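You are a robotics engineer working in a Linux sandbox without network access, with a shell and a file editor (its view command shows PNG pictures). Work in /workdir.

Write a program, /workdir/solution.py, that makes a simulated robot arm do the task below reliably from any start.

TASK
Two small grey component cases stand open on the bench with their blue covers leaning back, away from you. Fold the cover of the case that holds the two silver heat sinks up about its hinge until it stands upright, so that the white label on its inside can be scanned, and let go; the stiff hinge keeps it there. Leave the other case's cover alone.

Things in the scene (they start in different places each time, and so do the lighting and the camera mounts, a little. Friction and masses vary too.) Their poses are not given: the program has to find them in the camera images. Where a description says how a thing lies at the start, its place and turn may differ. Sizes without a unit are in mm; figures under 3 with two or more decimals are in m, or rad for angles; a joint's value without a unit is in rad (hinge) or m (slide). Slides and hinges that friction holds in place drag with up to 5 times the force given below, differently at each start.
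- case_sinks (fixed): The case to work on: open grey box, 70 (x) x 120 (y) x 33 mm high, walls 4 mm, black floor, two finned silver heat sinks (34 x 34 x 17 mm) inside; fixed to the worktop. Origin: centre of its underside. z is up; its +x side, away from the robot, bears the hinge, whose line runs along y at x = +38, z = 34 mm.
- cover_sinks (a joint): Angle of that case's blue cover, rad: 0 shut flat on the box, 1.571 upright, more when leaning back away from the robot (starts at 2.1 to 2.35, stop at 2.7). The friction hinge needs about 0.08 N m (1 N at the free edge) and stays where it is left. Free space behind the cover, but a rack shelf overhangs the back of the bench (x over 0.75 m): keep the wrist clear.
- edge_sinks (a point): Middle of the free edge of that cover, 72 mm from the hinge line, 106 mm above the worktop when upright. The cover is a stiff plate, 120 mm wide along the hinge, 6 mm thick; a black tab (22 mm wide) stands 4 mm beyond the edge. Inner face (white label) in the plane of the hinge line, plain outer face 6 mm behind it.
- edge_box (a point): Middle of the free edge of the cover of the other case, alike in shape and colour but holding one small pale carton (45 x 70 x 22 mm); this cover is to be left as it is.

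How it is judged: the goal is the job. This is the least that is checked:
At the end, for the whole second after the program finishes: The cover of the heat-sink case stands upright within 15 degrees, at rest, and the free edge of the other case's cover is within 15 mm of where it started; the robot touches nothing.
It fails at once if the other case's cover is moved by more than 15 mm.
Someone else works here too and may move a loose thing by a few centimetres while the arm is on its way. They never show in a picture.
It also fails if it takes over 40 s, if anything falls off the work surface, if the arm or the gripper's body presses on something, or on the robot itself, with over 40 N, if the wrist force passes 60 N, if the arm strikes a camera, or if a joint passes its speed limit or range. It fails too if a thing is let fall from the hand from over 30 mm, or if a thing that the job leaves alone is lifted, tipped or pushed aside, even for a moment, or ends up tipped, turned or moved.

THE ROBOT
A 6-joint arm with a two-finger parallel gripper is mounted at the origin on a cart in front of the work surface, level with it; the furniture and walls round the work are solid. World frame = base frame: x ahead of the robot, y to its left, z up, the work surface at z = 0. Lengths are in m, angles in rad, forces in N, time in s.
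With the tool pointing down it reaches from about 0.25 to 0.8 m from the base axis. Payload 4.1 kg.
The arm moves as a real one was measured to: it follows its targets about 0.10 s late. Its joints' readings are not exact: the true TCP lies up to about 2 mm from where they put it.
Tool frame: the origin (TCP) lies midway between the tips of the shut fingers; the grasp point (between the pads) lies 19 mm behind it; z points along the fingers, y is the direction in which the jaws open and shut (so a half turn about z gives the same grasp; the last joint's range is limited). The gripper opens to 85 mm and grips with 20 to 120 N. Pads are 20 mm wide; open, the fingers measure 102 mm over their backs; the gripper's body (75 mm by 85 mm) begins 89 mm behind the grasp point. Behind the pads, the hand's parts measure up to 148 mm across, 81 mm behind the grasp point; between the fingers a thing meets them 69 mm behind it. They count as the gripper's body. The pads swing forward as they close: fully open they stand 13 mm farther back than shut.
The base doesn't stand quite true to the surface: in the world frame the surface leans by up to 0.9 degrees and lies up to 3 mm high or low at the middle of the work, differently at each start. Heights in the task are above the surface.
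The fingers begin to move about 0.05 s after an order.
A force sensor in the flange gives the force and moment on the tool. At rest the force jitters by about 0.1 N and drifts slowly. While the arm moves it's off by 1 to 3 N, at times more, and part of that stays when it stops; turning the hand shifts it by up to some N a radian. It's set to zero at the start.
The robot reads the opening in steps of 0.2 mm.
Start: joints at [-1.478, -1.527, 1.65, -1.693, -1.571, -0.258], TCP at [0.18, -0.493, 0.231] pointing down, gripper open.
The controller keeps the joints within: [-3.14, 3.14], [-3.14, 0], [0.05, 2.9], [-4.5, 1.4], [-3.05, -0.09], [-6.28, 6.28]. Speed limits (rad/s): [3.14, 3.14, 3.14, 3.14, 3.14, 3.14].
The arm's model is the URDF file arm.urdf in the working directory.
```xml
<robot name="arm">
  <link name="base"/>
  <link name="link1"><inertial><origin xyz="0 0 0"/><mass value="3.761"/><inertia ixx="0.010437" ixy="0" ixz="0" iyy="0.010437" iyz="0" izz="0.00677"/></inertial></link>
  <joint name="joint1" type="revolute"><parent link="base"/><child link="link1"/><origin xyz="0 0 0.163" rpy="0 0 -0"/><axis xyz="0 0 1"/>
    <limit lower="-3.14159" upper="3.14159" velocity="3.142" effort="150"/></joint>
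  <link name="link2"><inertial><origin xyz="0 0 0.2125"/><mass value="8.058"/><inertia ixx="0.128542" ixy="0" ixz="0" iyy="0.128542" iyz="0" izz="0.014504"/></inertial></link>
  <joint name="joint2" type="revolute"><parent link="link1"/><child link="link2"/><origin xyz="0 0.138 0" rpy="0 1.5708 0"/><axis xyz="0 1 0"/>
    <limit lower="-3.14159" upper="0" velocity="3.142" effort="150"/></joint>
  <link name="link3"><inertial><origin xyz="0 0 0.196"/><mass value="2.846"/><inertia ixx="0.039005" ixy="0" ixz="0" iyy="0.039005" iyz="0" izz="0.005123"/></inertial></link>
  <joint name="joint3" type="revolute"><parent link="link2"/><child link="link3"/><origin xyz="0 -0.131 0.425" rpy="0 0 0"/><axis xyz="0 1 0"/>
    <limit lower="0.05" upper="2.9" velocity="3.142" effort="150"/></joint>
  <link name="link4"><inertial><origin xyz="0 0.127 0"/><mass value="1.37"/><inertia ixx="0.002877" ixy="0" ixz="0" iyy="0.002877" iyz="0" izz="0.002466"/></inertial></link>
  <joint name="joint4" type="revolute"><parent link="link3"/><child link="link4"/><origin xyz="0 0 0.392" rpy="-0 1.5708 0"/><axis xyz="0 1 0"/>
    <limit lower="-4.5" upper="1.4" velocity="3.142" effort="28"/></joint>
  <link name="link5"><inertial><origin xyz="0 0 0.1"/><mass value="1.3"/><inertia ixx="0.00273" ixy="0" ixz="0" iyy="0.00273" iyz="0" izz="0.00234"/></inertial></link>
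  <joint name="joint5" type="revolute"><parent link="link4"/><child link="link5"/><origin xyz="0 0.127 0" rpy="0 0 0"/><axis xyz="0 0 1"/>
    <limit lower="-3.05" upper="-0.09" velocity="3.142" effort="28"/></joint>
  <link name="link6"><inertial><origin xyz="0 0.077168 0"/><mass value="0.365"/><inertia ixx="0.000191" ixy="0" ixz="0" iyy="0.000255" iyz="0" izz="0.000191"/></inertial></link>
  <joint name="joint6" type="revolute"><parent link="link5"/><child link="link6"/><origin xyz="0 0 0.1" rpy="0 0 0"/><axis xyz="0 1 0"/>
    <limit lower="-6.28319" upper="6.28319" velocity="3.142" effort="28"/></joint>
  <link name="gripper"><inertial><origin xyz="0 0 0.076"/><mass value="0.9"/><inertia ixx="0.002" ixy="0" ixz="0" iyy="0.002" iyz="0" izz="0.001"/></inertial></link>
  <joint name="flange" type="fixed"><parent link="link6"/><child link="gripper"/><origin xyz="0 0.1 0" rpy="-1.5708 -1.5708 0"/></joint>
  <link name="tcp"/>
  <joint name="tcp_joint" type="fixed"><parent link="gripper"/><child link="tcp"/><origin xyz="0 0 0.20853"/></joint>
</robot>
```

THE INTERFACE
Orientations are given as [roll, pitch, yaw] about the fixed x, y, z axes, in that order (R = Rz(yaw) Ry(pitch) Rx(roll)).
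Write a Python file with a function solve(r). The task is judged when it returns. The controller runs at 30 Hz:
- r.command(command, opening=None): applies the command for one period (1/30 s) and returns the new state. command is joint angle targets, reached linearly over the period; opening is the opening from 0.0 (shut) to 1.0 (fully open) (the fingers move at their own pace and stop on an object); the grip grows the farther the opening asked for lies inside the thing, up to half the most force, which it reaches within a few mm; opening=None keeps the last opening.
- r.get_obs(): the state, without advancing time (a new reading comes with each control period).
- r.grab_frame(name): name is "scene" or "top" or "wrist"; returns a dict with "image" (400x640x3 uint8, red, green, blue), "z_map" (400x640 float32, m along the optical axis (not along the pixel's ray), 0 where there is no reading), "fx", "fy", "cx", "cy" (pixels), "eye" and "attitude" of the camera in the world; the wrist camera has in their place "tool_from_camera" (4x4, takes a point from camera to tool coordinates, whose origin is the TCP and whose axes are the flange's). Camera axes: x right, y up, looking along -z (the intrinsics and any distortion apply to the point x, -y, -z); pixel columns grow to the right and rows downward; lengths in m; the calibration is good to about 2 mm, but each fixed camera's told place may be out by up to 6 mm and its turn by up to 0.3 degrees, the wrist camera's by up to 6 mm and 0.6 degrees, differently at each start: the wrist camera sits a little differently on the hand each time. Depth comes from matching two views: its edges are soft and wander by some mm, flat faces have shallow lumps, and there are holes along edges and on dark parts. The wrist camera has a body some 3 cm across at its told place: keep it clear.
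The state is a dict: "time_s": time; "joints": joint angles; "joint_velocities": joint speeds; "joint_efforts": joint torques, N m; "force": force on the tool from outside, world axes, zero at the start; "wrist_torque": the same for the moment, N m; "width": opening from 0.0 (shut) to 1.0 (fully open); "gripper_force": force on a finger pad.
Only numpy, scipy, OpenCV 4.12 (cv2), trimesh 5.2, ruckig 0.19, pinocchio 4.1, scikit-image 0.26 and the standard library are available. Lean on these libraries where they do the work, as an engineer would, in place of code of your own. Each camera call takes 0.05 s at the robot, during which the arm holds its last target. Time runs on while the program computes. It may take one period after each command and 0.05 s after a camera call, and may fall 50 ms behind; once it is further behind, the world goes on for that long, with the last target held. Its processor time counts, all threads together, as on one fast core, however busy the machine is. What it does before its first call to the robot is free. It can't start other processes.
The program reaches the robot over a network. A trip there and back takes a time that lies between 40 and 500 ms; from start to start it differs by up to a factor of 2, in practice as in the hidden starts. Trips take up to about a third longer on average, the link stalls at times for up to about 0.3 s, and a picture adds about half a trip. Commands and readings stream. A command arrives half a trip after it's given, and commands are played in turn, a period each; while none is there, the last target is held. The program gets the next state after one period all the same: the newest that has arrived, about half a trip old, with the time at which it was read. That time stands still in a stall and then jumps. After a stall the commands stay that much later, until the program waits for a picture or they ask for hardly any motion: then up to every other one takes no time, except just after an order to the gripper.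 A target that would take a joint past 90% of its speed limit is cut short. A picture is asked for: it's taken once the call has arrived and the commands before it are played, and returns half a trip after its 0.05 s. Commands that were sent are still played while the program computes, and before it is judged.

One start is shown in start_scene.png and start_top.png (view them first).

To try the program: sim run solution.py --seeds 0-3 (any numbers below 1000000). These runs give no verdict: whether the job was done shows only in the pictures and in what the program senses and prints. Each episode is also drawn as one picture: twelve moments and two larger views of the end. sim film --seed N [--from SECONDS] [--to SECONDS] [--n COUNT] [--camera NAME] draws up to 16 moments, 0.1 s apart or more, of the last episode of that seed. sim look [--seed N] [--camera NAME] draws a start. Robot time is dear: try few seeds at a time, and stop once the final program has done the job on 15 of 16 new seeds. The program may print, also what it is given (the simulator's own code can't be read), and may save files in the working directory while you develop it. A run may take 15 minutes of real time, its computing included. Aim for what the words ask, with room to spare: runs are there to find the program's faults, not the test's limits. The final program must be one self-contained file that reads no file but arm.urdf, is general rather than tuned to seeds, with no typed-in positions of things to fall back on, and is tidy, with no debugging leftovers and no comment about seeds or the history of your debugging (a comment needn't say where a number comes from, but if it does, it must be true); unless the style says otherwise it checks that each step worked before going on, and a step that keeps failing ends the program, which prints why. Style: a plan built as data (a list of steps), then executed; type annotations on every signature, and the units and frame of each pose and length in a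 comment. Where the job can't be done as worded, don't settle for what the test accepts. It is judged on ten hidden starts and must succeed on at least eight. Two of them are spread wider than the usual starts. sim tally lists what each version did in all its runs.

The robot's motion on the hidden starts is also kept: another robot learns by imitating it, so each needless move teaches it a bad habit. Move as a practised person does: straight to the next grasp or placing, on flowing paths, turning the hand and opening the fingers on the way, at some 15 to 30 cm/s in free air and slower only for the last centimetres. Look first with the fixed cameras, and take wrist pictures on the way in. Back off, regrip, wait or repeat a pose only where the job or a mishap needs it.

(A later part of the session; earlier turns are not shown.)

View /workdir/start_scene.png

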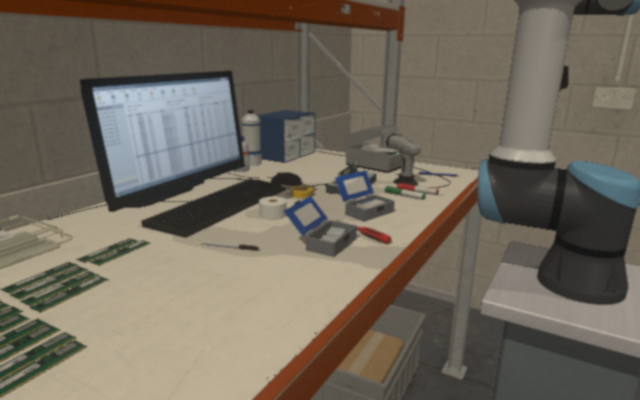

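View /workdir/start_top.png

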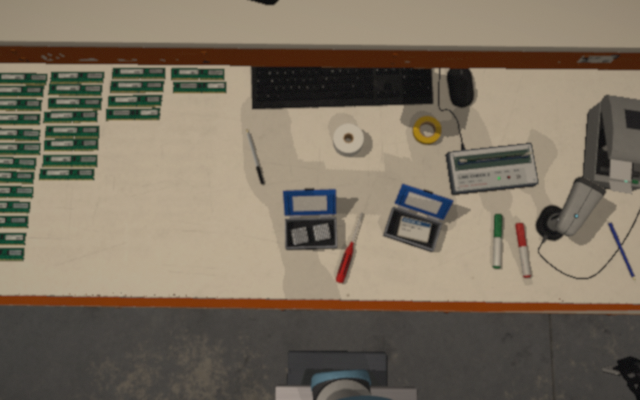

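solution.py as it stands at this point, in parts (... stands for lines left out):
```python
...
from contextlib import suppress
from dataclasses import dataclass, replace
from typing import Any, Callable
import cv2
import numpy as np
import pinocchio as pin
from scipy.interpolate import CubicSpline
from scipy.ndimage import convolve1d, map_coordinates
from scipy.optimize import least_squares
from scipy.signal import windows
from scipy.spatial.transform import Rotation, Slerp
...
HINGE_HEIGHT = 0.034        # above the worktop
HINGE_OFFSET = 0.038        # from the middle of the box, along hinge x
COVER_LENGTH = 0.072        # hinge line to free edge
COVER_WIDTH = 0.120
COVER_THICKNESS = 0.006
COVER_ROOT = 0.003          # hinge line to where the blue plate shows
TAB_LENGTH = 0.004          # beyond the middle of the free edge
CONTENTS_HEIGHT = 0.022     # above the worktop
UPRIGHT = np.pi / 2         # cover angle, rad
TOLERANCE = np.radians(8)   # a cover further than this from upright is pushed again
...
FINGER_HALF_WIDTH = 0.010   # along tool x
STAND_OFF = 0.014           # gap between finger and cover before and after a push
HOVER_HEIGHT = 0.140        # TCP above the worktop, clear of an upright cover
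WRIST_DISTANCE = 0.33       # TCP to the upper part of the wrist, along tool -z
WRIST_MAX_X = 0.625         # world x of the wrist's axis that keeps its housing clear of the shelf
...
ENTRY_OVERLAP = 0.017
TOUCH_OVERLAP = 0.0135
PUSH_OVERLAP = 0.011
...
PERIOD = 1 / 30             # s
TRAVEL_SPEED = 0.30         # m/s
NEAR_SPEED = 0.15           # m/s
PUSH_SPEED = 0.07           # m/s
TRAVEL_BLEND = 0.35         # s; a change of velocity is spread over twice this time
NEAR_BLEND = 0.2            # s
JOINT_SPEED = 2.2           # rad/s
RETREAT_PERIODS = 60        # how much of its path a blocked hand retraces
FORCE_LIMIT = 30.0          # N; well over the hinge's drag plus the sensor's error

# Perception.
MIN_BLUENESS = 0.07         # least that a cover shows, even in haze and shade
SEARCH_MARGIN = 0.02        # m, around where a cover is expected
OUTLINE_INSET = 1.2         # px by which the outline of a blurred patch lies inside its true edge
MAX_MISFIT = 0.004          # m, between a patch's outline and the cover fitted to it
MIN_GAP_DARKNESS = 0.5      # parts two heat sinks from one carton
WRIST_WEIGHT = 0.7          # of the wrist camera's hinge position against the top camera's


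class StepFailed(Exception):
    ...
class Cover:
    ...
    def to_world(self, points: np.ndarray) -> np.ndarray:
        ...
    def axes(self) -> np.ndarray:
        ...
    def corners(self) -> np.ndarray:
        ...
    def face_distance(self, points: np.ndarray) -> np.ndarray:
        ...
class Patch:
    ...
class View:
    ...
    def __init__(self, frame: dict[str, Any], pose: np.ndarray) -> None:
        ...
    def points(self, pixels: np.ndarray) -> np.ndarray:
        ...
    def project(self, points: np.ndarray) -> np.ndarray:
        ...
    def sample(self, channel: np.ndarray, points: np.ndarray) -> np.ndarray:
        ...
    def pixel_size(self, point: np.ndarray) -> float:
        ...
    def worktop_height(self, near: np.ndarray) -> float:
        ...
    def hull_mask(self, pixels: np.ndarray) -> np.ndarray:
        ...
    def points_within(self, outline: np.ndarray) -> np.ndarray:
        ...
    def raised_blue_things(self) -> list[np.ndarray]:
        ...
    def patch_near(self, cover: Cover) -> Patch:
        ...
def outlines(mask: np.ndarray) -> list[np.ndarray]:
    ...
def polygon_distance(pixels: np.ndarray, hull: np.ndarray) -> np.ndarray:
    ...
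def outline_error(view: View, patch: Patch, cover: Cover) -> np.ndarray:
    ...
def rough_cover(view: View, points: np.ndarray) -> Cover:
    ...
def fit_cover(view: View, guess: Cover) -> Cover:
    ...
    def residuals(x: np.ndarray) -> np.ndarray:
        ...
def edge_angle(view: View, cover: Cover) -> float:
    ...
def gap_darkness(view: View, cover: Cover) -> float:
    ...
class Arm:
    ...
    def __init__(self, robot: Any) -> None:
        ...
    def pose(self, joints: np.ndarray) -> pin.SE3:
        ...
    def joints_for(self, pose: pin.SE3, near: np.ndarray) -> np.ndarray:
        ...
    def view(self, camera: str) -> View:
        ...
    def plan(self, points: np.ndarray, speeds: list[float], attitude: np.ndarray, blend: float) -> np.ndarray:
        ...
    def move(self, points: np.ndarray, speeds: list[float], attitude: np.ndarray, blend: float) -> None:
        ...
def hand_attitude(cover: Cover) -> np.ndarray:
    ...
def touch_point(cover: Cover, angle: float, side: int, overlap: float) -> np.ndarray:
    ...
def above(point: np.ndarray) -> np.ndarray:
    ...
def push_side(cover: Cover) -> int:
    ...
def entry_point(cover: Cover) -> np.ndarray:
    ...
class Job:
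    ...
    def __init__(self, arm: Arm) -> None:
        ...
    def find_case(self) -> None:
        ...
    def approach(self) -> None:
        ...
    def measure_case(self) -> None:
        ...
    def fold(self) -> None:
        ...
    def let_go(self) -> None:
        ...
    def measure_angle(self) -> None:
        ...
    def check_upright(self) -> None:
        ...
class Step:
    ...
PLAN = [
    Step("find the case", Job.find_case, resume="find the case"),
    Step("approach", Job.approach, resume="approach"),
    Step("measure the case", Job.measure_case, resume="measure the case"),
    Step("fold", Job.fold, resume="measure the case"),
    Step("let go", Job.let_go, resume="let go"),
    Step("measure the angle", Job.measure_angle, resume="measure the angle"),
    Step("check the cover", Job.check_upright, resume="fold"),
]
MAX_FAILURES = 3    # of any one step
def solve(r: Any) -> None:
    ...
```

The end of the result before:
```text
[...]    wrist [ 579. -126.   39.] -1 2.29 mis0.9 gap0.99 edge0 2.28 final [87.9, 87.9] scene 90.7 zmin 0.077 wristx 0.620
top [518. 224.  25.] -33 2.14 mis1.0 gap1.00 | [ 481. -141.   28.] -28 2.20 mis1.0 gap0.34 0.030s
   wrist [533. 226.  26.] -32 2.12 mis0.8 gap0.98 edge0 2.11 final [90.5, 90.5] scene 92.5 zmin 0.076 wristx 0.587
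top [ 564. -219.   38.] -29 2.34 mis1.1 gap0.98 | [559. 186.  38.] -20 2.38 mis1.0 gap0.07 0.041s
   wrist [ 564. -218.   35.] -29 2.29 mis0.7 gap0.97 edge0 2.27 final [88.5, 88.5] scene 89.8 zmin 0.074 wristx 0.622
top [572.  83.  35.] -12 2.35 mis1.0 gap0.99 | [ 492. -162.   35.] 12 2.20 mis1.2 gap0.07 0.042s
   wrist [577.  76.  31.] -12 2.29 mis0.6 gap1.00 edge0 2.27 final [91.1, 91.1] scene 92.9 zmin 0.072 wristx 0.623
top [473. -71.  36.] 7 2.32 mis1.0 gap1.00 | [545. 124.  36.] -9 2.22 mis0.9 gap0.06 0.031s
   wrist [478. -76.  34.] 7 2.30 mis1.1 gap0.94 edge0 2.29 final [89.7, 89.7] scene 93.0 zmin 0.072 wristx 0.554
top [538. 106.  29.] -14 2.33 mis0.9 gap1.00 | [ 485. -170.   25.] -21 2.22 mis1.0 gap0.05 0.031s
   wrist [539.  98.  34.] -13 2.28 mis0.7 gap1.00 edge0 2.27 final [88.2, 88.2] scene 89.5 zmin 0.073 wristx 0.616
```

```bash
cd /workdir; sed -i 's/SEARCH_MARGIN = 0.02        #/SEARCH_MARGIN = 0.025       #/' solution.py; python3 p.py 99 | grep -E 'rej|Error'; python3 p.py 99 | grep -o 'mis[0-9.]*' | sort | tail -1; cat solution.py
```

```text
mis1.5
"""Fold the cover of the heat-sink case upright with the shut fingers.

The top camera finds both cases and tells which holds the heat sinks. The hand
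goes to just above that cover, measures it with the wrist camera, hooks behind
its free edge, draws it along the arc about the hinge, lets go and looks again.

Units: m, rad, N, s, unless a comment says px. Frames:
  world  the robot's base frame
  hinge  origin at the middle of a case's hinge line, y along the line, z up,
         x towards the side to which the open cover leans
  tool   origin at the TCP, z along the fingers, wrist camera on the +x side
"""
from contextlib import suppress
from dataclasses import dataclass, replace
from typing import Any, Callable

import cv2
import numpy as np
import pinocchio as pin
from scipy.interpolate import CubicSpline
from scipy.ndimage import convolve1d, map_coordinates
from scipy.optimize import least_squares
from scipy.signal import windows
from scipy.spatial.transform import Rotation, Slerp

cv2.setNumThreads(1)

# The cases, m.
HINGE_HEIGHT = 0.034        # above the worktop
HINGE_OFFSET = 0.038        # from the middle of the box, along hinge x
COVER_LENGTH = 0.072        # hinge line to free edge
COVER_WIDTH = 0.120
COVER_THICKNESS = 0.006
COVER_ROOT = 0.003          # hinge line to where the blue plate shows
TAB_LENGTH = 0.004          # beyond the middle of the free edge
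CONTENTS_HEIGHT = 0.022     # above the worktop
UPRIGHT = np.pi / 2         # cover angle, rad
TOLERANCE = np.radians(8)   # a cover further than this from upright is pushed again

# The hand and its surroundings, m.
FINGER_HALF_WIDTH = 0.010   # along tool x
STAND_OFF = 0.014           # gap between finger and cover before and after a push
HOVER_HEIGHT = 0.140        # TCP above the worktop, clear of an upright cover
WRIST_DISTANCE = 0.33       # TCP to the upper part of the wrist, along tool -z
WRIST_MAX_X = 0.625         # world x of the wrist's axis that keeps its housing clear of the shelf

# How far the fingertips reach past the tab, m. It shrinks along the stroke, so that
# friction on the finger lifts the cover and does not wedge it against the hinge.
ENTRY_OVERLAP = 0.017
TOUCH_OVERLAP = 0.0135
PUSH_OVERLAP = 0.011

# Motion.
PERIOD = 1 / 30             # s
TRAVEL_SPEED = 0.30         # m/s
NEAR_SPEED = 0.15           # m/s
PUSH_SPEED = 0.07           # m/s
TRAVEL_BLEND = 0.35         # s; a change of velocity is spread over twice this time
NEAR_BLEND = 0.2            # s
JOINT_SPEED = 2.2           # rad/s
RETREAT_PERIODS = 60        # how much of its path a blocked hand retraces
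FORCE_LIMIT = 30.0          # N; well over the hinge's drag plus the sensor's error

# Perception.
MIN_BLUENESS = 0.07         # least that a cover shows, even in haze and shade
SEARCH_MARGIN = 0.025       # m, around where a cover is expected
OUTLINE_INSET = 1.2         # px by which the outline of a blurred patch lies inside its true edge
MAX_MISFIT = 0.004          # m, between a patch's outline and the cover fitted to it
MIN_GAP_DARKNESS = 0.5      # parts two heat sinks from one carton
WRIST_WEIGHT = 0.7          # of the wrist camera's hinge position against the top camera's


class StepFailed(Exception):
    """A step did not do what it should; the message says why."""


# ---------------------------------------------------------------- perception

@dataclass(frozen=True)
class Cover:
    hinge: np.ndarray   # middle of the hinge line, world, m
    yaw: float          # heading of hinge x in the world, rad
    angle: float        # 0 shut, pi/2 upright, rad

    def to_world(self, points: np.ndarray) -> np.ndarray:
        """Points (..., 3) in the hinge frame to the world, m."""
        c, s = np.cos(self.yaw), np.sin(self.yaw)
        return points @ np.array([[c, s, 0], [-s, c, 0], [0, 0, 1]]) + self.hinge

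    def axes(self) -> np.ndarray:
        """Rows: towards the free edge, along the hinge, out of the outer face; hinge frame."""
        c, s = np.cos(self.angle), np.sin(self.angle)
        return np.array([[-c, 0, s], [0, 1, 0], [s, 0, c]])

    def corners(self) -> np.ndarray:
        """The eight corners of the blue plate, world, m."""
        plate = np.array([[a, b, c] for a in (COVER_ROOT, COVER_LENGTH)
                          for b in (-COVER_WIDTH / 2, COVER_WIDTH / 2)
                          for c in (0, COVER_THICKNESS)])
        return self.to_world(plate @ self.axes())

    def face_distance(self, points: np.ndarray) -> np.ndarray:
        """How far world points (n, 3) lie behind the inner face, m."""
        return (points - self.hinge) @ (self.to_world(self.axes()[2]) - self.hinge)


@dataclass(frozen=True)
class Patch:
    outline: np.ndarray     # (n, 2), px
    points: np.ndarray      # (n, 3) within the outline, world, m


class View:
    """One picture together with the camera's pose (4x4, camera to world, m)."""

    def __init__(self, frame: dict[str, Any], pose: np.ndarray) -> None:
        self.rotation, self.eye = pose[:3, :3], pose[:3, 3]
        self.focal = np.array([frame["fx"], -frame["fy"]])      # px; rows grow against camera y
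        self.centre = np.array([frame["cx"], frame["cy"]])      # px
        self.depth = frame["z_map"]
        grid = 4 * np.argwhere(self.depth[::4, ::4] > 0)[:, ::-1]       # px: column, row
        cloud = self.points(grid)
        on_worktop = np.abs(cloud[:, 2]) < 0.02
        if on_worktop.sum() < 300:
            raise StepFailed("the worktop is not in the picture")
        self.worktop = cloud[on_worktop]        # (n, 3), world, m
        columns, rows = grid[on_worktop].T
        white = np.median(frame["image"][rows, columns], axis=0).astype(np.float32)
        balanced = frame["image"] / white       # the worktop's colour cancels the tint of the lighting
        red, green, blue = cv2.split(cv2.GaussianBlur(balanced, (3, 3), 0.6))
        self.brightness = (red + green + blue) / 3
        rest = np.maximum(red, 0.5 * (red + green))
        self.blueness = np.where(blue > green, (blue - rest) / (blue + rest + 0.25), 0)

    def points(self, pixels: np.ndarray) -> np.ndarray:
        """World points, m, of those pixels (n, 2: column, row) that have a depth."""
        depth = self.depth[pixels[:, 1], pixels[:, 0]]
        rays = np.column_stack([(pixels - self.centre) / self.focal, -np.ones(len(pixels))])
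        return (rays * depth[:, None])[depth > 0] @ self.rotation.T + self.eye

    def project(self, points: np.ndarray) -> np.ndarray:
        """Pixels (n, 2: column, row) of world points (n, 3), m."""
        local = (points - self.eye) @ self.rotation
        return local[:, :2] / -local[:, 2:] * self.focal + self.centre

    def sample(self, channel: np.ndarray, points: np.ndarray) -> np.ndarray:
        """Values of an image channel where world points (..., 3), m, appear."""
        pixels = self.project(points.reshape(-1, 3))
        return map_coordinates(channel, pixels.T[::-1], order=1).reshape(points.shape[:-1])

    def pixel_size(self, point: np.ndarray) -> float:
        """Width of a pixel at a world point, m."""
        return float(np.linalg.norm(point - self.eye) / self.focal[0])

    def worktop_height(self, near: np.ndarray) -> float:
        """World z, m, at which this camera sees the worktop around a world point."""
        distance = np.linalg.norm(self.worktop[:, :2] - near[:2], axis=1)
        return float(np.median(self.worktop[distance <= max(0.15, np.percentile(distance, 2)), 2]))

    def hull_mask(self, pixels: np.ndarray) -> np.ndarray:
        """An image that is 1 within the convex hull of some pixels (n, 2)."""
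        return cv2.fillConvexPoly(np.zeros(self.depth.shape, np.uint8), cv2.convexHull(pixels.astype(np.int32)), 1)

    def points_within(self, outline: np.ndarray) -> np.ndarray:
        """A few hundred world points, m, from well inside an outline (n, 2), px."""
        pixels = np.argwhere(cv2.erode(self.hull_mask(outline), np.ones((5, 5), np.uint8)))[:, ::-1]
        return self.points(pixels[::1 + len(pixels) // 400])

    def raised_blue_things(self) -> list[np.ndarray]:
        """World points (n, 3), m, of each blue thing that stands at a cover's height."""
        pixels = np.argwhere((self.blueness > MIN_BLUENESS) & (self.depth > 0))[:, ::-1]
        height = self.points(pixels)[:, 2]
        columns, rows = pixels[(height > 0.05) & (height < 0.125)].T
        if len(rows) == 0:
            return []
        blueness = self.blueness[rows, columns]
        mask = np.zeros(self.depth.shape, np.uint8)
        mask[rows, columns] = blueness > 0.35 * np.percentile(blueness, 95)
        mask = cv2.morphologyEx(mask, cv2.MORPH_CLOSE, np.ones((5, 5), np.uint8))
        things = [self.points_within(outline) for outline in outlines(mask) if len(outline) > 50]
        return [points for points in things if len(points) > 50]

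    def patch_near(self, cover: Cover) -> Patch:
        """The blue patch around where a cover is expected, cut out at a level that suits its own light."""
        margin = SEARCH_MARGIN / self.pixel_size(cover.hinge)
        ring = margin * np.array([[np.cos(a), np.sin(a)] for a in np.arange(8) * np.pi / 4])
        region = self.hull_mask((self.project(cover.corners())[:, None] + ring).reshape(-1, 2)) > 0
        level = np.percentile(self.blueness[region], 91) if region.any() else 0
        if level < MIN_BLUENESS:
            raise StepFailed("no blue cover shows where one is expected")
        outline = max(outlines(region & (self.blueness > 0.55 * level)), key=len)
        points = self.points_within(outline)
        if len(points) < 30:
            raise StepFailed("too little of the cover shows")
        rim = outline[::1 + len(outline) // 200].astype(float)
        return Patch(rim[polygon_distance(rim, cv2.convexHull(outline)[:, 0]) > -2], points)


def outlines(mask: np.ndarray) -> list[np.ndarray]:
    """Outer outlines (n, 2), px, of the blobs in a mask."""
    return [c[:, 0] for c in cv2.findContours(mask.astype(np.uint8), cv2.RETR_EXTERNAL, cv2.CHAIN_APPROX_NONE)[0]]


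def polygon_distance(pixels: np.ndarray, hull: np.ndarray) -> np.ndarray:
    """Signed distance, px, from a convex hull as OpenCV orders it; negative inside."""
    sides = np.roll(hull, -1, axis=0) - hull
    normals = sides[:, ::-1] * [1, -1] / (np.linalg.norm(sides, axis=1, keepdims=True) + 1e-9)
    return (pixels @ normals.T - np.sum(hull * normals, axis=1)).max(axis=1)


def outline_error(view: View, patch: Patch, cover: Cover) -> np.ndarray:
    """Distances, px, of a patch's outline from the silhouette the cover would have."""
    corners = view.project(cover.corners())
    hull = corners[cv2.convexHull(corners.astype(np.float32), returnPoints=False)[:, 0]]
    return polygon_distance(patch.outline, hull) + OUTLINE_INSET


def rough_cover(view: View, points: np.ndarray) -> Cover:
    """A first guess from the slope of world points (n, 3), m, on the upper part of a cover."""
    middle = points.mean(axis=0)
    slope = np.linalg.lstsq((points - middle)[:, :2], points[:, 2] - middle[2], rcond=None)[0]
    angle = np.clip(np.pi - np.arctan(np.linalg.norm(slope)), 2.0, 2.5)
    cover = Cover(np.zeros(3), np.arctan2(slope[1], slope[0]), angle)
    rise = middle[2] - view.worktop_height(middle) - HINGE_HEIGHT
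    return replace(cover, hinge=middle - cover.to_world(cover.axes()[0] * rise / np.sin(angle)))


def fit_cover(view: View, guess: Cover) -> Cover:
    """The leaning cover that best explains the outline and depth of the blue patch near a guess."""
    patch = view.patch_near(guess)
    hinge_z = view.worktop_height(guess.hinge) + HINGE_HEIGHT

    def residuals(x: np.ndarray) -> np.ndarray:
        cover = Cover(x[:3], x[3], x[4])
        return np.concatenate([outline_error(view, patch, cover),
                               cover.face_distance(patch.points) / 0.006,
                               [(x[2] - hinge_z) / 0.002]])

    x = least_squares(residuals, [*guess.hinge, guess.yaw, guess.angle], loss="soft_l1",
                      x_scale=[1, 1, 1, 15, 15], ftol=1e-4, max_nfev=25).x
    cover = Cover(x[:3], x[3], x[4])
    misfit = np.percentile(np.abs(outline_error(view, patch, cover)), 80) * view.pixel_size(cover.hinge)
    if misfit > MAX_MISFIT or abs(x[2] - hinge_z) > 0.02 or not 1.2 < cover.angle < 2.8:
        raise StepFailed("the blue patch does not have the shape of an open cover")
    return cover


def edge_angle(view: View, cover: Cover) -> float:
    """The angle, rad, of a roughly upright cover whose hinge is known.

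    Follows the arc of the free edge from behind to where the picture turns blue.
    """
    angles = np.arange(2.5, 1.0, -0.005)
    spots = np.array([[COVER_LENGTH, side * y, COVER_THICKNESS]
                      for side in (-1, 1) for y in np.linspace(0.028, 0.052, 9)])   # clear of tab and fingers
    arcs = cover.to_world(np.array([spots @ replace(cover, angle=angle).axes() for angle in angles]))
    profile = np.median(view.sample(view.blueness, arcs), axis=1)
    first = np.argmax(profile > 0.6 * profile.max())
    if profile.max() < MIN_BLUENESS or first == 0:
        raise StepFailed("the cover's free edge does not show")
    return float(angles[first])


def gap_darkness(view: View, cover: Cover) -> float:
    """Near 1 if black floor parts the case's contents (two heat sinks), near 0 if not (one carton)."""
    x, y = np.meshgrid(np.linspace(-0.008, 0.008, 7) - HINGE_OFFSET, np.linspace(-0.05, 0.05, 51))
    spots = np.stack([x, y, np.full_like(x, CONTENTS_HEIGHT - HINGE_HEIGHT)], axis=-1)
    profile = view.sample(view.brightness, cover.to_world(spots)).mean(axis=1)
    middle = profile[np.abs(y[:, 0]) < 0.013].min()
    return float(1 - (middle - profile.min()) / (np.percentile(profile, 80) - profile.min() + 1e-6))


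# -------------------------------------------------------------------- motion

class Arm:
    """The robot with its kinematics. Poses are those of the TCP in the world, m."""

    def __init__(self, robot: Any) -> None:
        self.robot = robot
        self.model = pin.buildModelFromUrdf("arm.urdf")
        self.data = self.model.createData()
        self.tcp = self.model.getFrameId("tcp")
        self.target = np.array(robot.get_obs()["joints"])       # last joint command, rad

    def pose(self, joints: np.ndarray) -> pin.SE3:
        """Forward kinematics of joint angles, rad."""
        pin.framesForwardKinematics(self.model, self.data, joints)
        return self.data.oMf[self.tcp].copy()

    def joints_for(self, pose: pin.SE3, near: np.ndarray) -> np.ndarray:
        """Inverse kinematics, on the branch of the joint angles `near`, rad."""
        joints = near.copy()
        for _ in range(20):
            error = pin.log6(self.pose(joints).actInv(pose)).vector
            if np.linalg.norm(error) < 1e-5:
                break
            joints += np.linalg.solve(pin.computeFrameJacobian(self.model, self.data, joints, self.tcp), error)
        else:
            raise StepFailed("the path is out of reach")
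        if np.any(joints < self.model.lowerPositionLimit) or np.any(joints > self.model.upperPositionLimit):
            raise StepFailed("the path leaves a joint's range")
        return joints

    def view(self, camera: str) -> View:
        """Take a picture and work out the camera's pose in the world."""
        frame = self.robot.grab_frame(camera)
        if camera == "wrist":
            pose = self.pose(np.array(self.robot.get_obs()["joints"])).homogeneous @ frame["tool_from_camera"]
        else:
            pose = pin.SE3(pin.rpy.rpyToMatrix(*frame["attitude"]), np.array(frame["eye"])).homogeneous
        return View(frame, pose)

    def plan(self, points: np.ndarray, speeds: list[float], attitude: np.ndarray, blend: float) -> np.ndarray:
        """Joint commands, one per period, for a smooth move from the present target.

        points (n, 3): TCP waypoints, world, m. speeds (n): top speed on the way to
        each, m/s. attitude (3x3): tool to world at the end; the hand turns on the way.
        blend: half the length, s, of the filter that rounds the start, corners and stop.
        """
        start = self.pose(self.target)
        points = np.vstack([start.translation, points])
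        durations = np.linalg.norm(np.diff(points, axis=0), axis=1) / speeds
        knots = np.concatenate([[0], np.cumsum(np.maximum(durations, 1e-4))])
        times = np.arange(-2 * blend, knots[-1] + 2 * blend + PERIOD, PERIOD)
        track = np.column_stack([np.interp(times, knots, axis) for axis in (*points.T, knots / knots[-1])])
        window = windows.hann(2 * round(blend / PERIOD) + 1)
        track = convolve1d(track, window / window.sum(), axis=0, mode="nearest")    # x, y, z, progress
        track = track[1:][np.diff(track[:, 3]) > 1e-9]
        turns = Slerp([0, 1], Rotation.from_matrix([start.rotation, attitude]))(track[:, 3].clip(0, 1))
        commands = [self.target]
        for turn, position in zip(turns.as_matrix(), track[:, :3]):
            commands.append(self.joints_for(pin.SE3(turn, position), commands[-1]))
        excess = np.abs(np.diff(commands, axis=0)).max() / (JOINT_SPEED * PERIOD)
        if excess > 1:
            steps = np.arange(len(commands))
            commands = CubicSpline(steps, commands)(np.linspace(0, steps[-1], int(len(steps) * excess) + 1))
        return np.array(commands[1:])

    def move(self, points: np.ndarray, speeds: list[float], attitude: np.ndarray, blend: float) -> None:
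        """Make the move that `plan` describes with the fingers shut; back off if the hand is blocked."""
        commands = self.plan(points, speeds, attitude, blend)
        rest_force = np.array(self.robot.get_obs()["force"])
        for index, command in enumerate(commands):
            state = self.robot.command(command, opening=0.0)
            self.target = command
            if np.linalg.norm(state["force"] - rest_force) > FORCE_LIMIT:
                for retreat in commands[index::-1][:RETREAT_PERIODS]:
                    self.robot.command(retreat)
                    self.target = retreat
                raise StepFailed("the hand met more resistance than the hinge can give")


def hand_attitude(cover: Cover) -> np.ndarray:
    """Tool to world (3x3): fingers down, camera facing the label, wrist leaning clear of the shelf."""
    farthest = cover.to_world(np.array([COVER_LENGTH + STAND_OFF, 0, 0]))[0]
    lean = np.arcsin(np.clip((farthest - WRIST_MAX_X) / WRIST_DISTANCE, 0, 0.5))
    return Rotation.from_euler("yzy", [np.pi, cover.yaw, -lean]).as_matrix()


def touch_point(cover: Cover, angle: float, side: int, overlap: float) -> np.ndarray:
    """TCP in the hinge frame, m, with the fingers' flank on the tab of the cover at `angle`, rad.

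    side is +1 behind the cover and -1 in front; the tips reach `overlap`, m, past the tab.
    """
    edge = np.array([COVER_LENGTH + TAB_LENGTH, 0, COVER_THICKNESS * (side > 0)]) @ replace(cover, angle=angle).axes()
    tool = Rotation.from_euler("z", -cover.yaw).as_matrix() @ hand_attitude(cover)
    return edge + tool @ [-side * FINGER_HALF_WIDTH, 0, overlap]


def above(point: np.ndarray) -> np.ndarray:
    """The point at hover height over another, both in the hinge frame, m."""
    return np.array([*point[:2], HOVER_HEIGHT - HINGE_HEIGHT])


def push_side(cover: Cover) -> int:
    """+1 if the cover has to be pushed from behind, -1 if from the front."""
    return 1 if cover.angle > UPRIGHT else -1


def entry_point(cover: Cover) -> np.ndarray:
    """TCP in the hinge frame, m, beside the cover's edge and ready to push."""
    side = push_side(cover)
    return touch_point(cover, cover.angle, side, ENTRY_OVERLAP) + [side * STAND_OFF, 0, 0]


# ---------------------------------------------------------------------- task

class Job:
    """The steps' actions and checks, and what is known of the heat-sink case's cover."""

    def __init__(self, arm: Arm) -> None:
        self.arm = arm
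        self.cover: Cover   # best estimate from both cameras
        self.seen: Cover    # by the wrist camera alone, so that its mounting error cancels in the last check

    def find_case(self) -> None:
        """Find both cases from above and keep the one with the heat sinks."""
        view = self.arm.view("top")
        covers = []
        for points in view.raised_blue_things():
            with suppress(StepFailed):      # some other blue thing
                covers.append(fit_cover(view, fit_cover(view, rough_cover(view, points))))
        if not covers:
            raise StepFailed("no open blue cover is in the picture")
        cover = max(covers, key=lambda cover: gap_darkness(view, cover))
        if len(covers) < 2 and gap_darkness(view, cover) < MIN_GAP_DARKNESS:
            raise StepFailed("no case shows two heat sinks")
        self.cover = replace(cover, hinge=np.array([*cover.hinge[:2], HINGE_HEIGHT]))

    def approach(self) -> None:
        """Go to above the cover's edge, turning the hand and shutting the fingers on the way."""
        hover = self.cover.to_world(above(entry_point(self.cover)))
        self.arm.move(hover[None], [TRAVEL_SPEED], hand_attitude(self.cover), TRAVEL_BLEND)
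        if self.arm.robot.get_obs()["width"] > 0.05:
            raise StepFailed("the fingers are not shut")

    def measure_case(self) -> None:
        """Measure hinge and cover from close by, and confirm the contents."""
        view = self.arm.view("wrist")
        cover = fit_cover(view, self.cover)
        if np.linalg.norm(cover.hinge - self.cover.hinge) > 0.03:
            raise StepFailed("the wrist camera's view of the cover does not match the top camera's")
        if gap_darkness(view, cover) < MIN_GAP_DARKNESS:
            raise StepFailed("the case under the hand does not hold two heat sinks")
        self.seen = cover
        self.cover = replace(cover, hinge=WRIST_WEIGHT * cover.hinge + (1 - WRIST_WEIGHT) * self.cover.hinge)

    def fold(self) -> None:
        """In one stroke: down beside the cover's edge and along its arc to upright."""
        cover, side = self.cover, push_side(self.cover)
        entry = entry_point(cover)
        arc = [touch_point(cover, angle, side, overlap) for angle, overlap
               in zip(np.linspace(cover.angle, UPRIGHT, 8), [TOUCH_OVERLAP] + [PUSH_OVERLAP] * 7)]
        self.arm.move(cover.to_world(np.array([above(entry), entry, *arc])),
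                      [NEAR_SPEED] * 2 + [PUSH_SPEED] * len(arc), hand_attitude(cover), NEAR_BLEND)

    def let_go(self) -> None:
        """Draw the fingers off the cover and up to hover height."""
        cover, side = self.cover, push_side(self.cover)
        clear = touch_point(cover, UPRIGHT, side, PUSH_OVERLAP / 2) + [side * STAND_OFF, 0, 0]
        self.arm.move(cover.to_world(np.array([clear, above(clear)])),
                      [PUSH_SPEED, NEAR_SPEED], hand_attitude(cover), NEAR_BLEND)

    def measure_angle(self) -> None:
        """Measure the cover's angle about the hinge found before."""
        self.cover = replace(self.cover, angle=edge_angle(self.arm.view("wrist"), self.seen))

    def check_upright(self) -> None:
        if abs(self.cover.angle - UPRIGHT) > TOLERANCE:
            raise StepFailed(f"the cover stands at {np.degrees(self.cover.angle):.0f} degrees")


@dataclass(frozen=True)
class Step:
    name: str
    action: Callable[[Job], None]   # raises StepFailed unless it worked
    resume: str                     # the step to go on from after a failure


PLAN = [
    Step("find the case", Job.find_case, resume="find the case"),
    Step("approach", Job.approach, resume="approach"),
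    Step("measure the case", Job.measure_case, resume="measure the case"),
    Step("fold", Job.fold, resume="measure the case"),
    Step("let go", Job.let_go, resume="let go"),
    Step("measure the angle", Job.measure_angle, resume="measure the angle"),
    Step("check the cover", Job.check_upright, resume="fold"),
]
MAX_FAILURES = 3    # of any one step


def solve(r: Any) -> None:
    job = Job(Arm(r))
    names = [step.name for step in PLAN]
    failures = dict.fromkeys(names, 0)
    index = 0
    while index < len(PLAN):
        step = PLAN[index]
        try:
            step.action(job)
            index += 1
        except StepFailed as reason:
            failures[step.name] += 1
            print(f"'{step.name}' failed: {reason}")
            if failures[step.name] == MAX_FAILURES:
                print(f"Giving up after {MAX_FAILURES} tries.")
                return
            index = names.index(step.resume)
    print(f"Done: the cover stands at {np.degrees(job.cover.angle):.1f} degrees.")
```

```bash
cd /workdir; python3 - <<'E'
s=open('solution.py').read()
s=s.replace("    def check_upright(self) -> None:\n",'    def check_upright(self) -> None:\n        """Ask for another stroke if the measured angle is off."""\n')
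open('solution.py','w').write(s)
from solution import *
import itertools
class F:
    def __init__(s): s.q=[np.array([-1.478,-1.527,1.65,-1.693,-1.571,-.258])]
    def get_obs(s): return {'joints':s.q[-1],'force':np.zeros(3),'width':0}
    def command(s,c,opening=None): s.q.append(c); return s.get_obs()
R=[]
for x,y,yaw,a in itertools.product((.42,.64),(-.3,0,.32),(-1.3,-.7,0,.7,1.3),(2.0,2.5)):
    f=F();J=Job(Arm(f));J.cover=Cover(np.array([x,y,.034]),yaw,a);J.approach();J.fold();J.let_go();q=np.array(f.q)
    R.append([abs(np.diff(q,axis=0)).max()*30,abs(q[:,5]).max(),len(q)/30,max((J.arm.pose(k)*pin.SE3(np.eye(3),np.array([0,0,-.33]))).translation[0] for k in q)])
print(np.max(R,0))
E
sim run solution.py --seeds 100-107 | grep -v printed
```

```text
[2.18306868 4.20854885 7.         0.6322009 ]
seed 100: ran (7.45 s)
  peaks (forces smoothed over 0.04 s; joint_speed as a share of its limit): {'wrist_N': 8.92, 'joint_speed': 0.56}
    Done: the cover stands at 91.4 degrees.
seed 101: ran (7.32 s)
  peaks (forces smoothed over 0.04 s; joint_speed as a share of its limit): {'wrist_N': 7.1, 'joint_speed': 0.43}
    Done: the cover stands at 90.5 degrees.
seed 102: ran (8.12 s)
  peaks (forces smoothed over 0.04 s; joint_speed as a share of its limit): {'wrist_N': 7.92, 'joint_speed': 0.43}
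    Done: the cover stands at 88.5 degrees.
seed 103: ran (7.22 s, 0.07 s of it while the program computed)
  peaks (forces smoothed over 0.04 s; joint_speed as a share of its limit): {'wrist_N': 7.23, 'joint_speed': 0.5}
    Done: the cover stands at 91.1 degrees.
seed 104: ran (7.65 s)
  peaks (forces smoothed over 0.04 s; joint_speed as a share of its limit): {'wrist_N': 4.12, 'joint_speed': 0.45}
    Done: the cover stands at 88.5 degrees.
seed 105: ran (7.87 s)
  peaks (forces smoothed over 0.04 s; joint_speed as a share of its limit): {'wrist_N': 7.87, 'joint_speed': 0.45}
    Done: the cover stands at 90.2 degrees.
seed 106: ran (7.07 s)
  peaks (forces smoothed over 0.04 s; joint_speed as a share of its limit): {'wrist_N': 6.91, 'joint_speed': 0.47}
    Done: the cover stands at 87.7 degrees.
seed 107: ran (7.92 s)
  peaks (forces smoothed over 0.04 s; joint_speed as a share of its limit): {'wrist_N': 7.54, 'joint_speed': 0.49}
    Done: the cover stands at 89.4 degrees.
seed 100 drawn, picture: /workdir/pics/film_36_100.png
seed 101 drawn, picture: /workdir/pics/film_36_101.png
seed 102 drawn, picture: /workdir/pics/film_36_102.png
seed 103 drawn, picture: /workdir/pics/film_36_103.png
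seed 104 drawn, picture: /workdir/pics/film_36_104.png
seed 105 drawn, picture: /workdir/pics/film_36_105.png
seed 106 drawn, picture: /workdir/pics/film_36_106.png
seed 107 drawn, picture: /workdir/pics/film_36_107.png
8 run
```

```bash
cd /workdir; sim run solution.py --seeds 108-115 | grep -vE 'printed|drawn'; python3 - <<'E'
import cv2,glob,numpy as np
for k,r in enumerate((range(100,108),range(108,116))):
    im=[]
    for s in r:
        a=cv2.imread(glob.glob(f'pics/film_*_{s}.png')[0]);im.append(cv2.resize(np.hstack([a[0:225,0:300].repeat(2,0).repeat(2,1)[:,150:500],a[675:]]),None,fx=.65,fy=.65,interpolation=cv2.INTER_AREA))
    cv2.imwrite(f'e{k}.png',np.vstack([np.hstack(im[i:i+2]) for i in (0,2,4,6)]))
E
sim tally
```

View /workdir/e0.png

View /workdir/e1.png

```text
seed 108: ran (7.62 s)
  peaks (forces smoothed over 0.04 s; joint_speed as a share of its limit): {'wrist_N': 8.15, 'joint_speed': 0.46}
    Done: the cover stands at 92.0 degrees.
seed 109: ran (7.32 s)
  peaks (forces smoothed over 0.04 s; joint_speed as a share of its limit): {'wrist_N': 5.71, 'joint_speed': 0.52}
    Done: the cover stands at 86.8 degrees.
seed 110: ran (7.39 s)
  peaks (forces smoothed over 0.04 s; joint_speed as a share of its limit): {'wrist_N': 2.53, 'joint_speed': 0.51}
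    Done: the cover stands at 87.4 degrees.
seed 111: ran (8.08 s)
  peaks (forces smoothed over 0.04 s; joint_speed as a share of its limit): {'wrist_N': 6.8, 'joint_speed': 0.4}
    Done: the cover stands at 88.5 degrees.
seed 112: ran (7.41 s)
  peaks (forces smoothed over 0.04 s; joint_speed as a share of its limit): {'wrist_N': 7.36, 'joint_speed': 0.54}
    Done: the cover stands at 87.9 degrees.
seed 113: ran (7.82 s)
  peaks (forces smoothed over 0.04 s; joint_speed as a share of its limit): {'wrist_N': 5.41, 'joint_speed': 0.46}
    Done: the cover stands at 87.1 degrees.
seed 114: ran (6.7 s)
  peaks (forces smoothed over 0.04 s; joint_speed as a share of its limit): {'wrist_N': 6.13, 'joint_speed': 0.6}
    Done: the cover stands at 87.1 degrees.
seed 115: ran (6.84 s)
  peaks (forces smoothed over 0.04 s; joint_speed as a share of its limit): {'wrist_N': 3.29, 'joint_speed': 0.6}
    Done: the cover stands at 85.4 degrees.
8 run
version 1, rec.py: 8 runs, on seeds 1-8; peak wrist force 0 N, highest fall 0 mm, largest shift of a thing to be left alone 2 mm
version 2, dev.py: 2 runs, on seeds 1-2; peak wrist force 5 N, highest fall 0 mm, largest shift of a thing to be left alone 1 mm
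version 3, dev.py: 6 runs, on seeds 3-8; peak wrist force 11 N, highest fall 0 mm, largest shift of a thing to be left alone 2 mm
version 4, dev.py: 2 runs, on seeds 4-5; peak wrist force 8 N, highest fall 0 mm, largest shift of a thing to be left alone 1 mm
version 5, inj.py: 1 runs, on seeds 9; peak wrist force 8 N, highest fall 0 mm, largest shift of a thing to be left alone 1 mm
version 6, inj.py: 1 runs, on seeds 9; peak wrist force 9 N, highest fall 0 mm, largest shift of a thing to be left alone 1 mm
version 7, inj.py: 1 runs, on seeds 9; peak wrist force 7 N, highest fall 0 mm, largest shift of a thing to be left alone 1 mm
version 8, inj.py: 1 runs, on seeds 9; peak wrist force 8 N, highest fall 0 mm, largest shift of a thing to be left alone 1 mm
version 9, dev.py: 6 runs, on seeds 10-15; peak wrist force 11 N, highest fall 0 mm, largest shift of a thing to be left alone 2 mm
version 10, solution.py as it stands: 16 runs, on seeds 100-115; peak wrist force 9 N, highest fall 0 mm, largest shift of a thing to be left alone 2 mm
```

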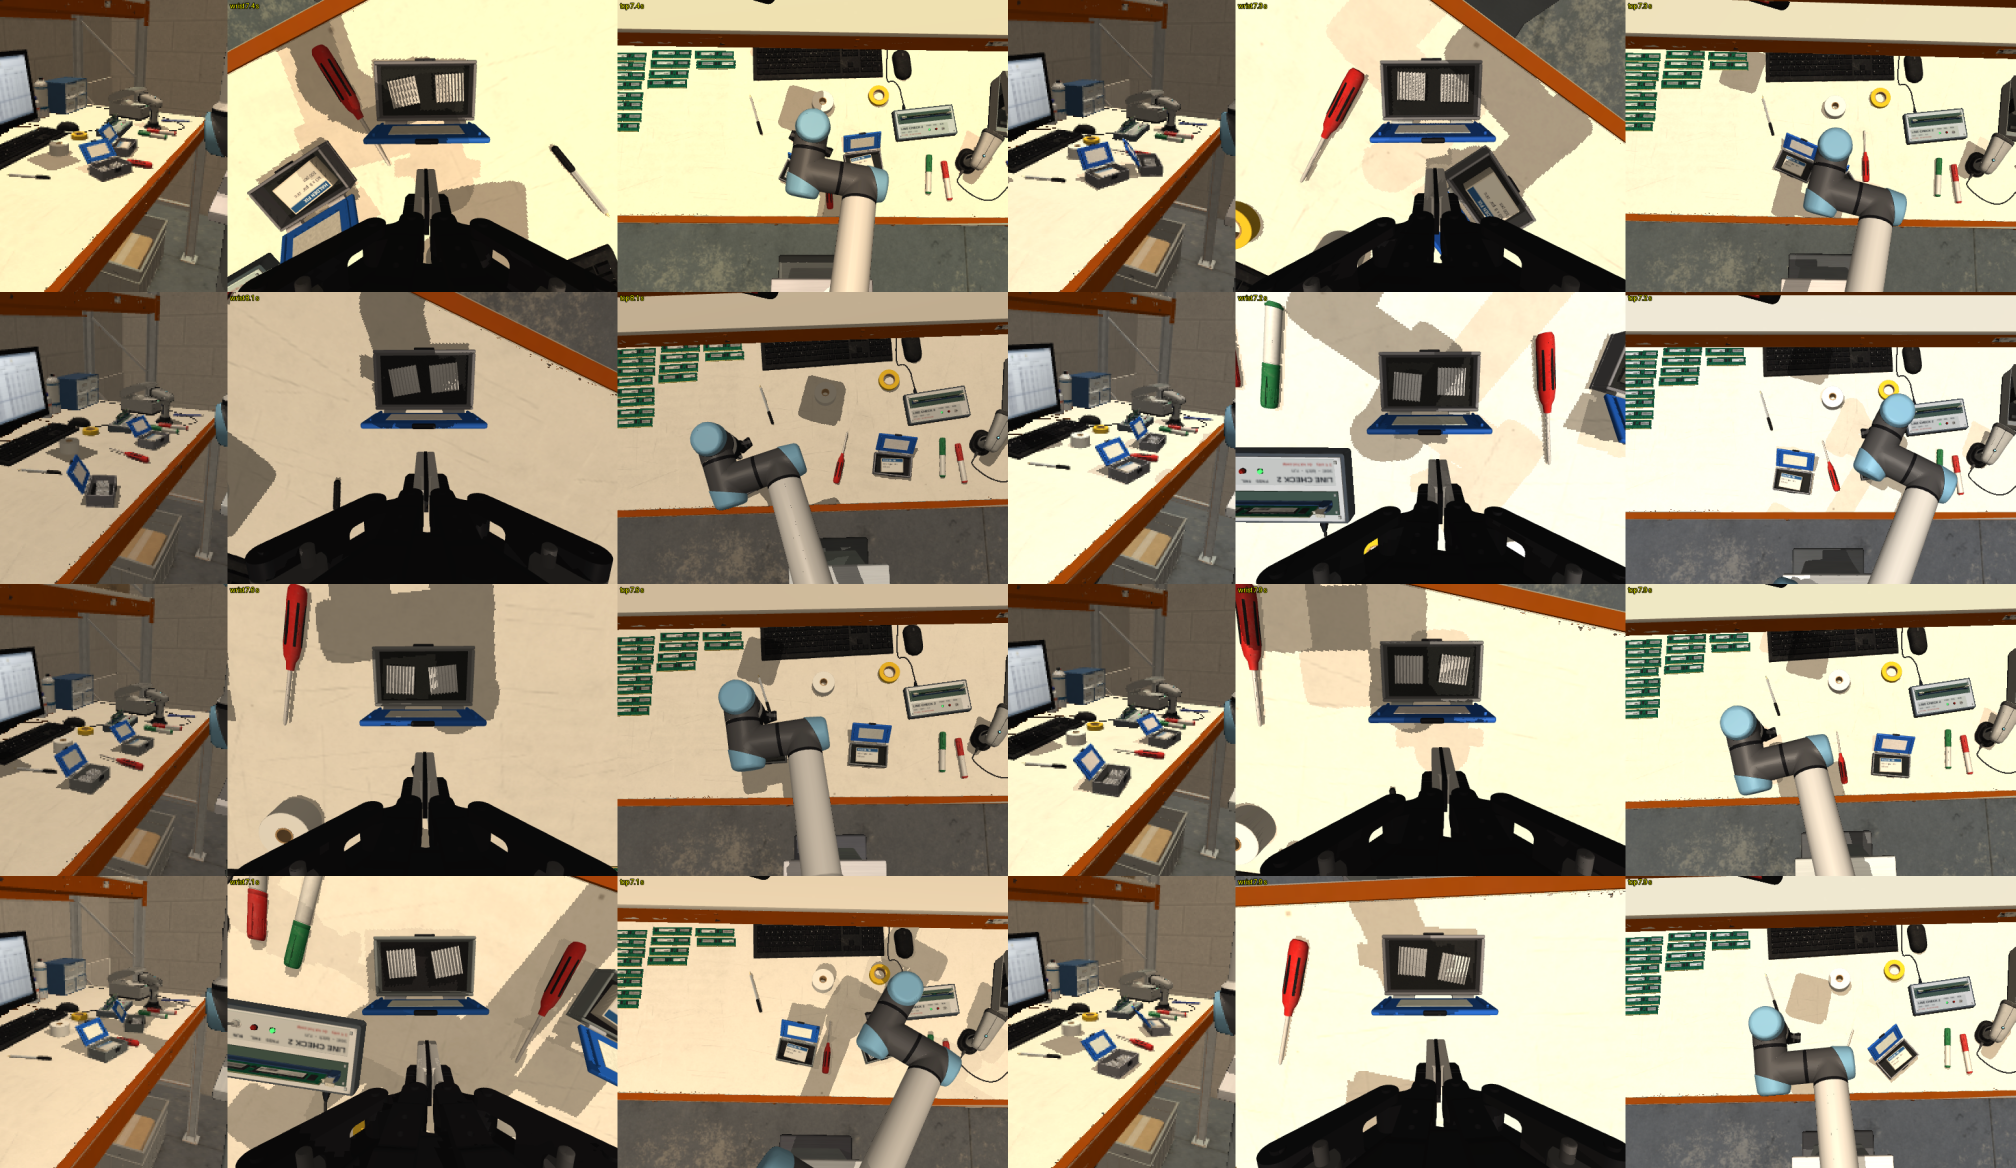

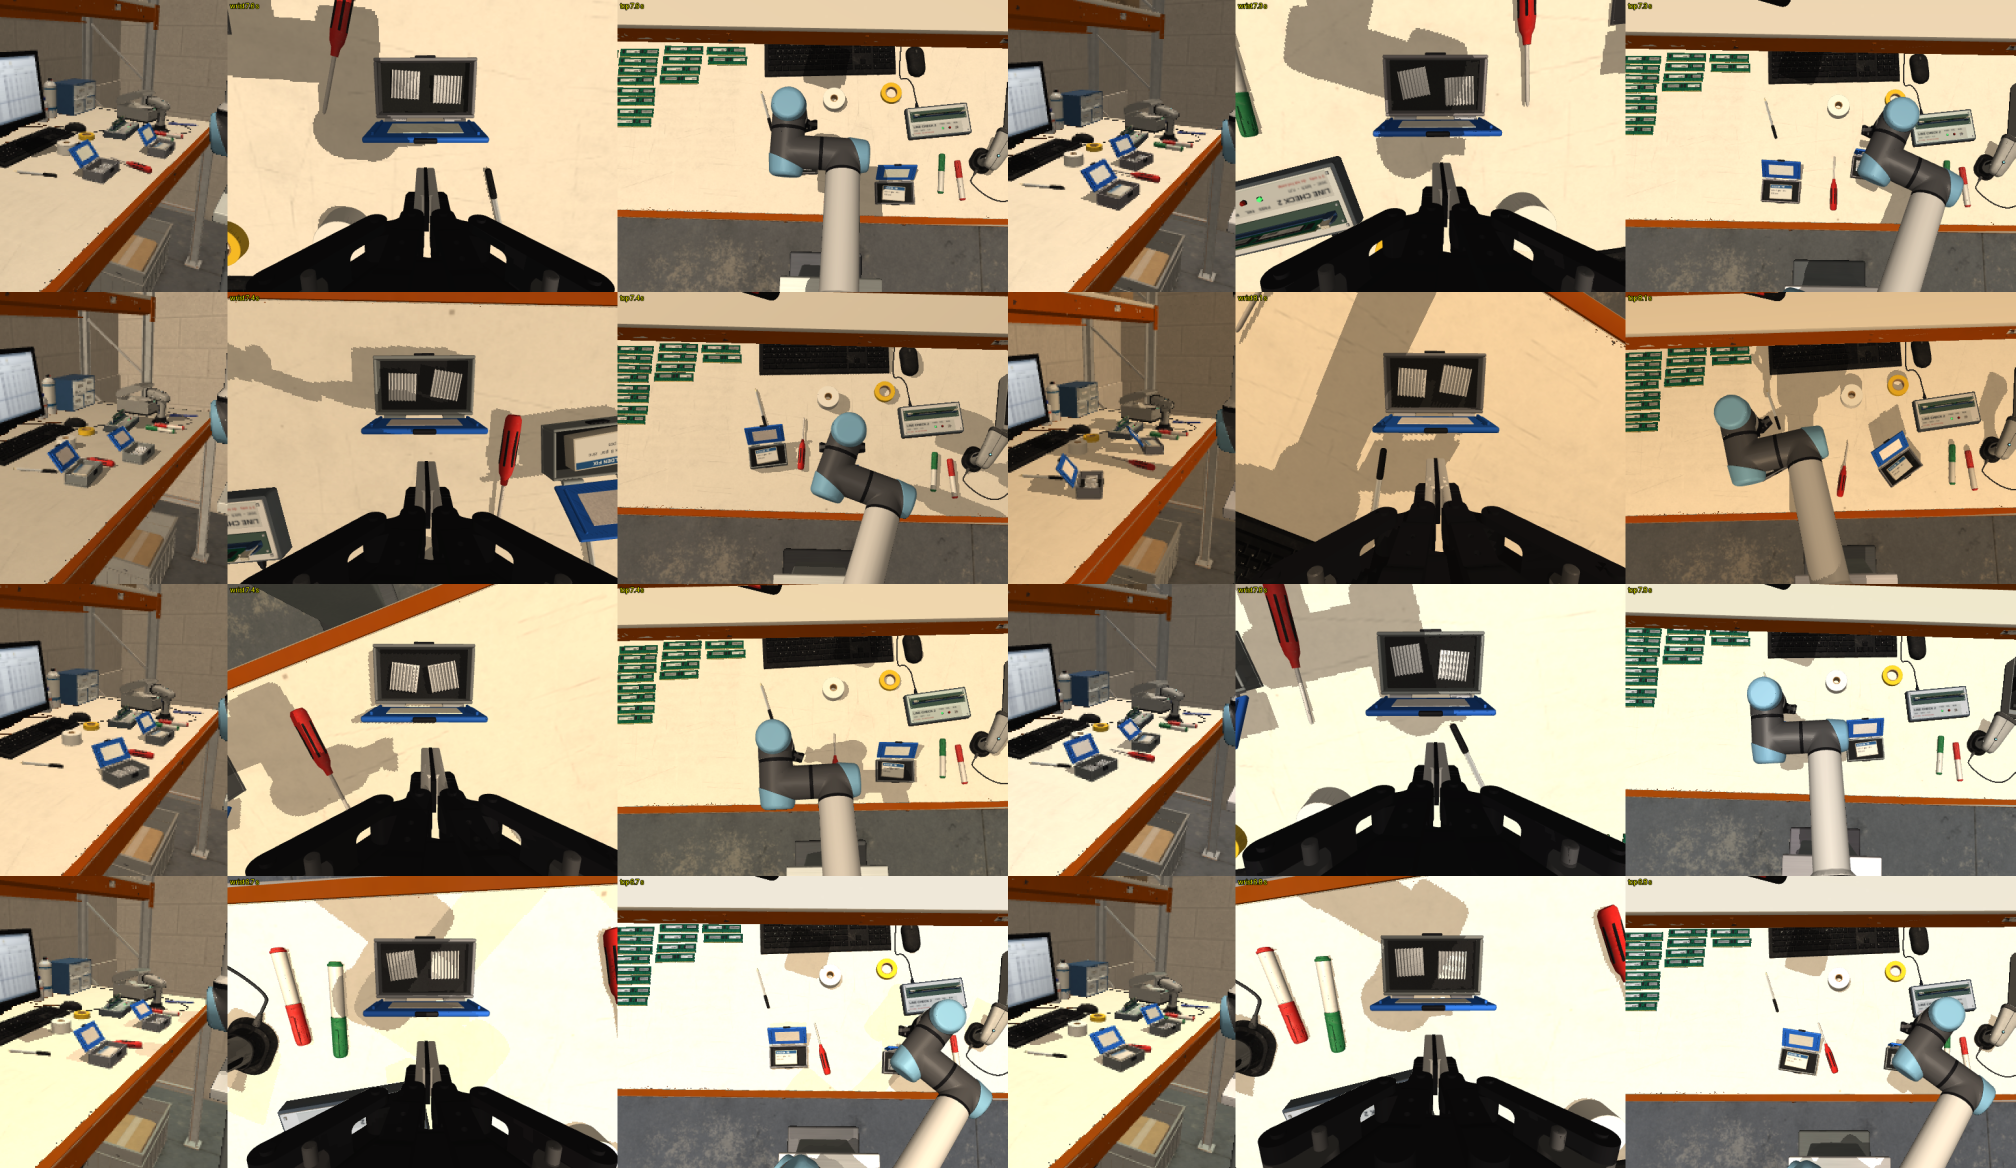

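```bash
cd /workdir; rm -rf data __pycache__ dev.py inj.py tail.py rec.py rec2.py p.py q.py t.py u.py v.py v2.py w.py m.png m2.png e0.png e1.png; ls; sim tally | tail -1
```

```text
arm.urdf
pics
solution.py
start_scene.png
start_top.png
version 10, solution.py as it stands: 16 runs, on seeds 100-115; peak wrist force 9 N, highest fall 0 mm, largest shift of a thing to be left alone 2 mm
```

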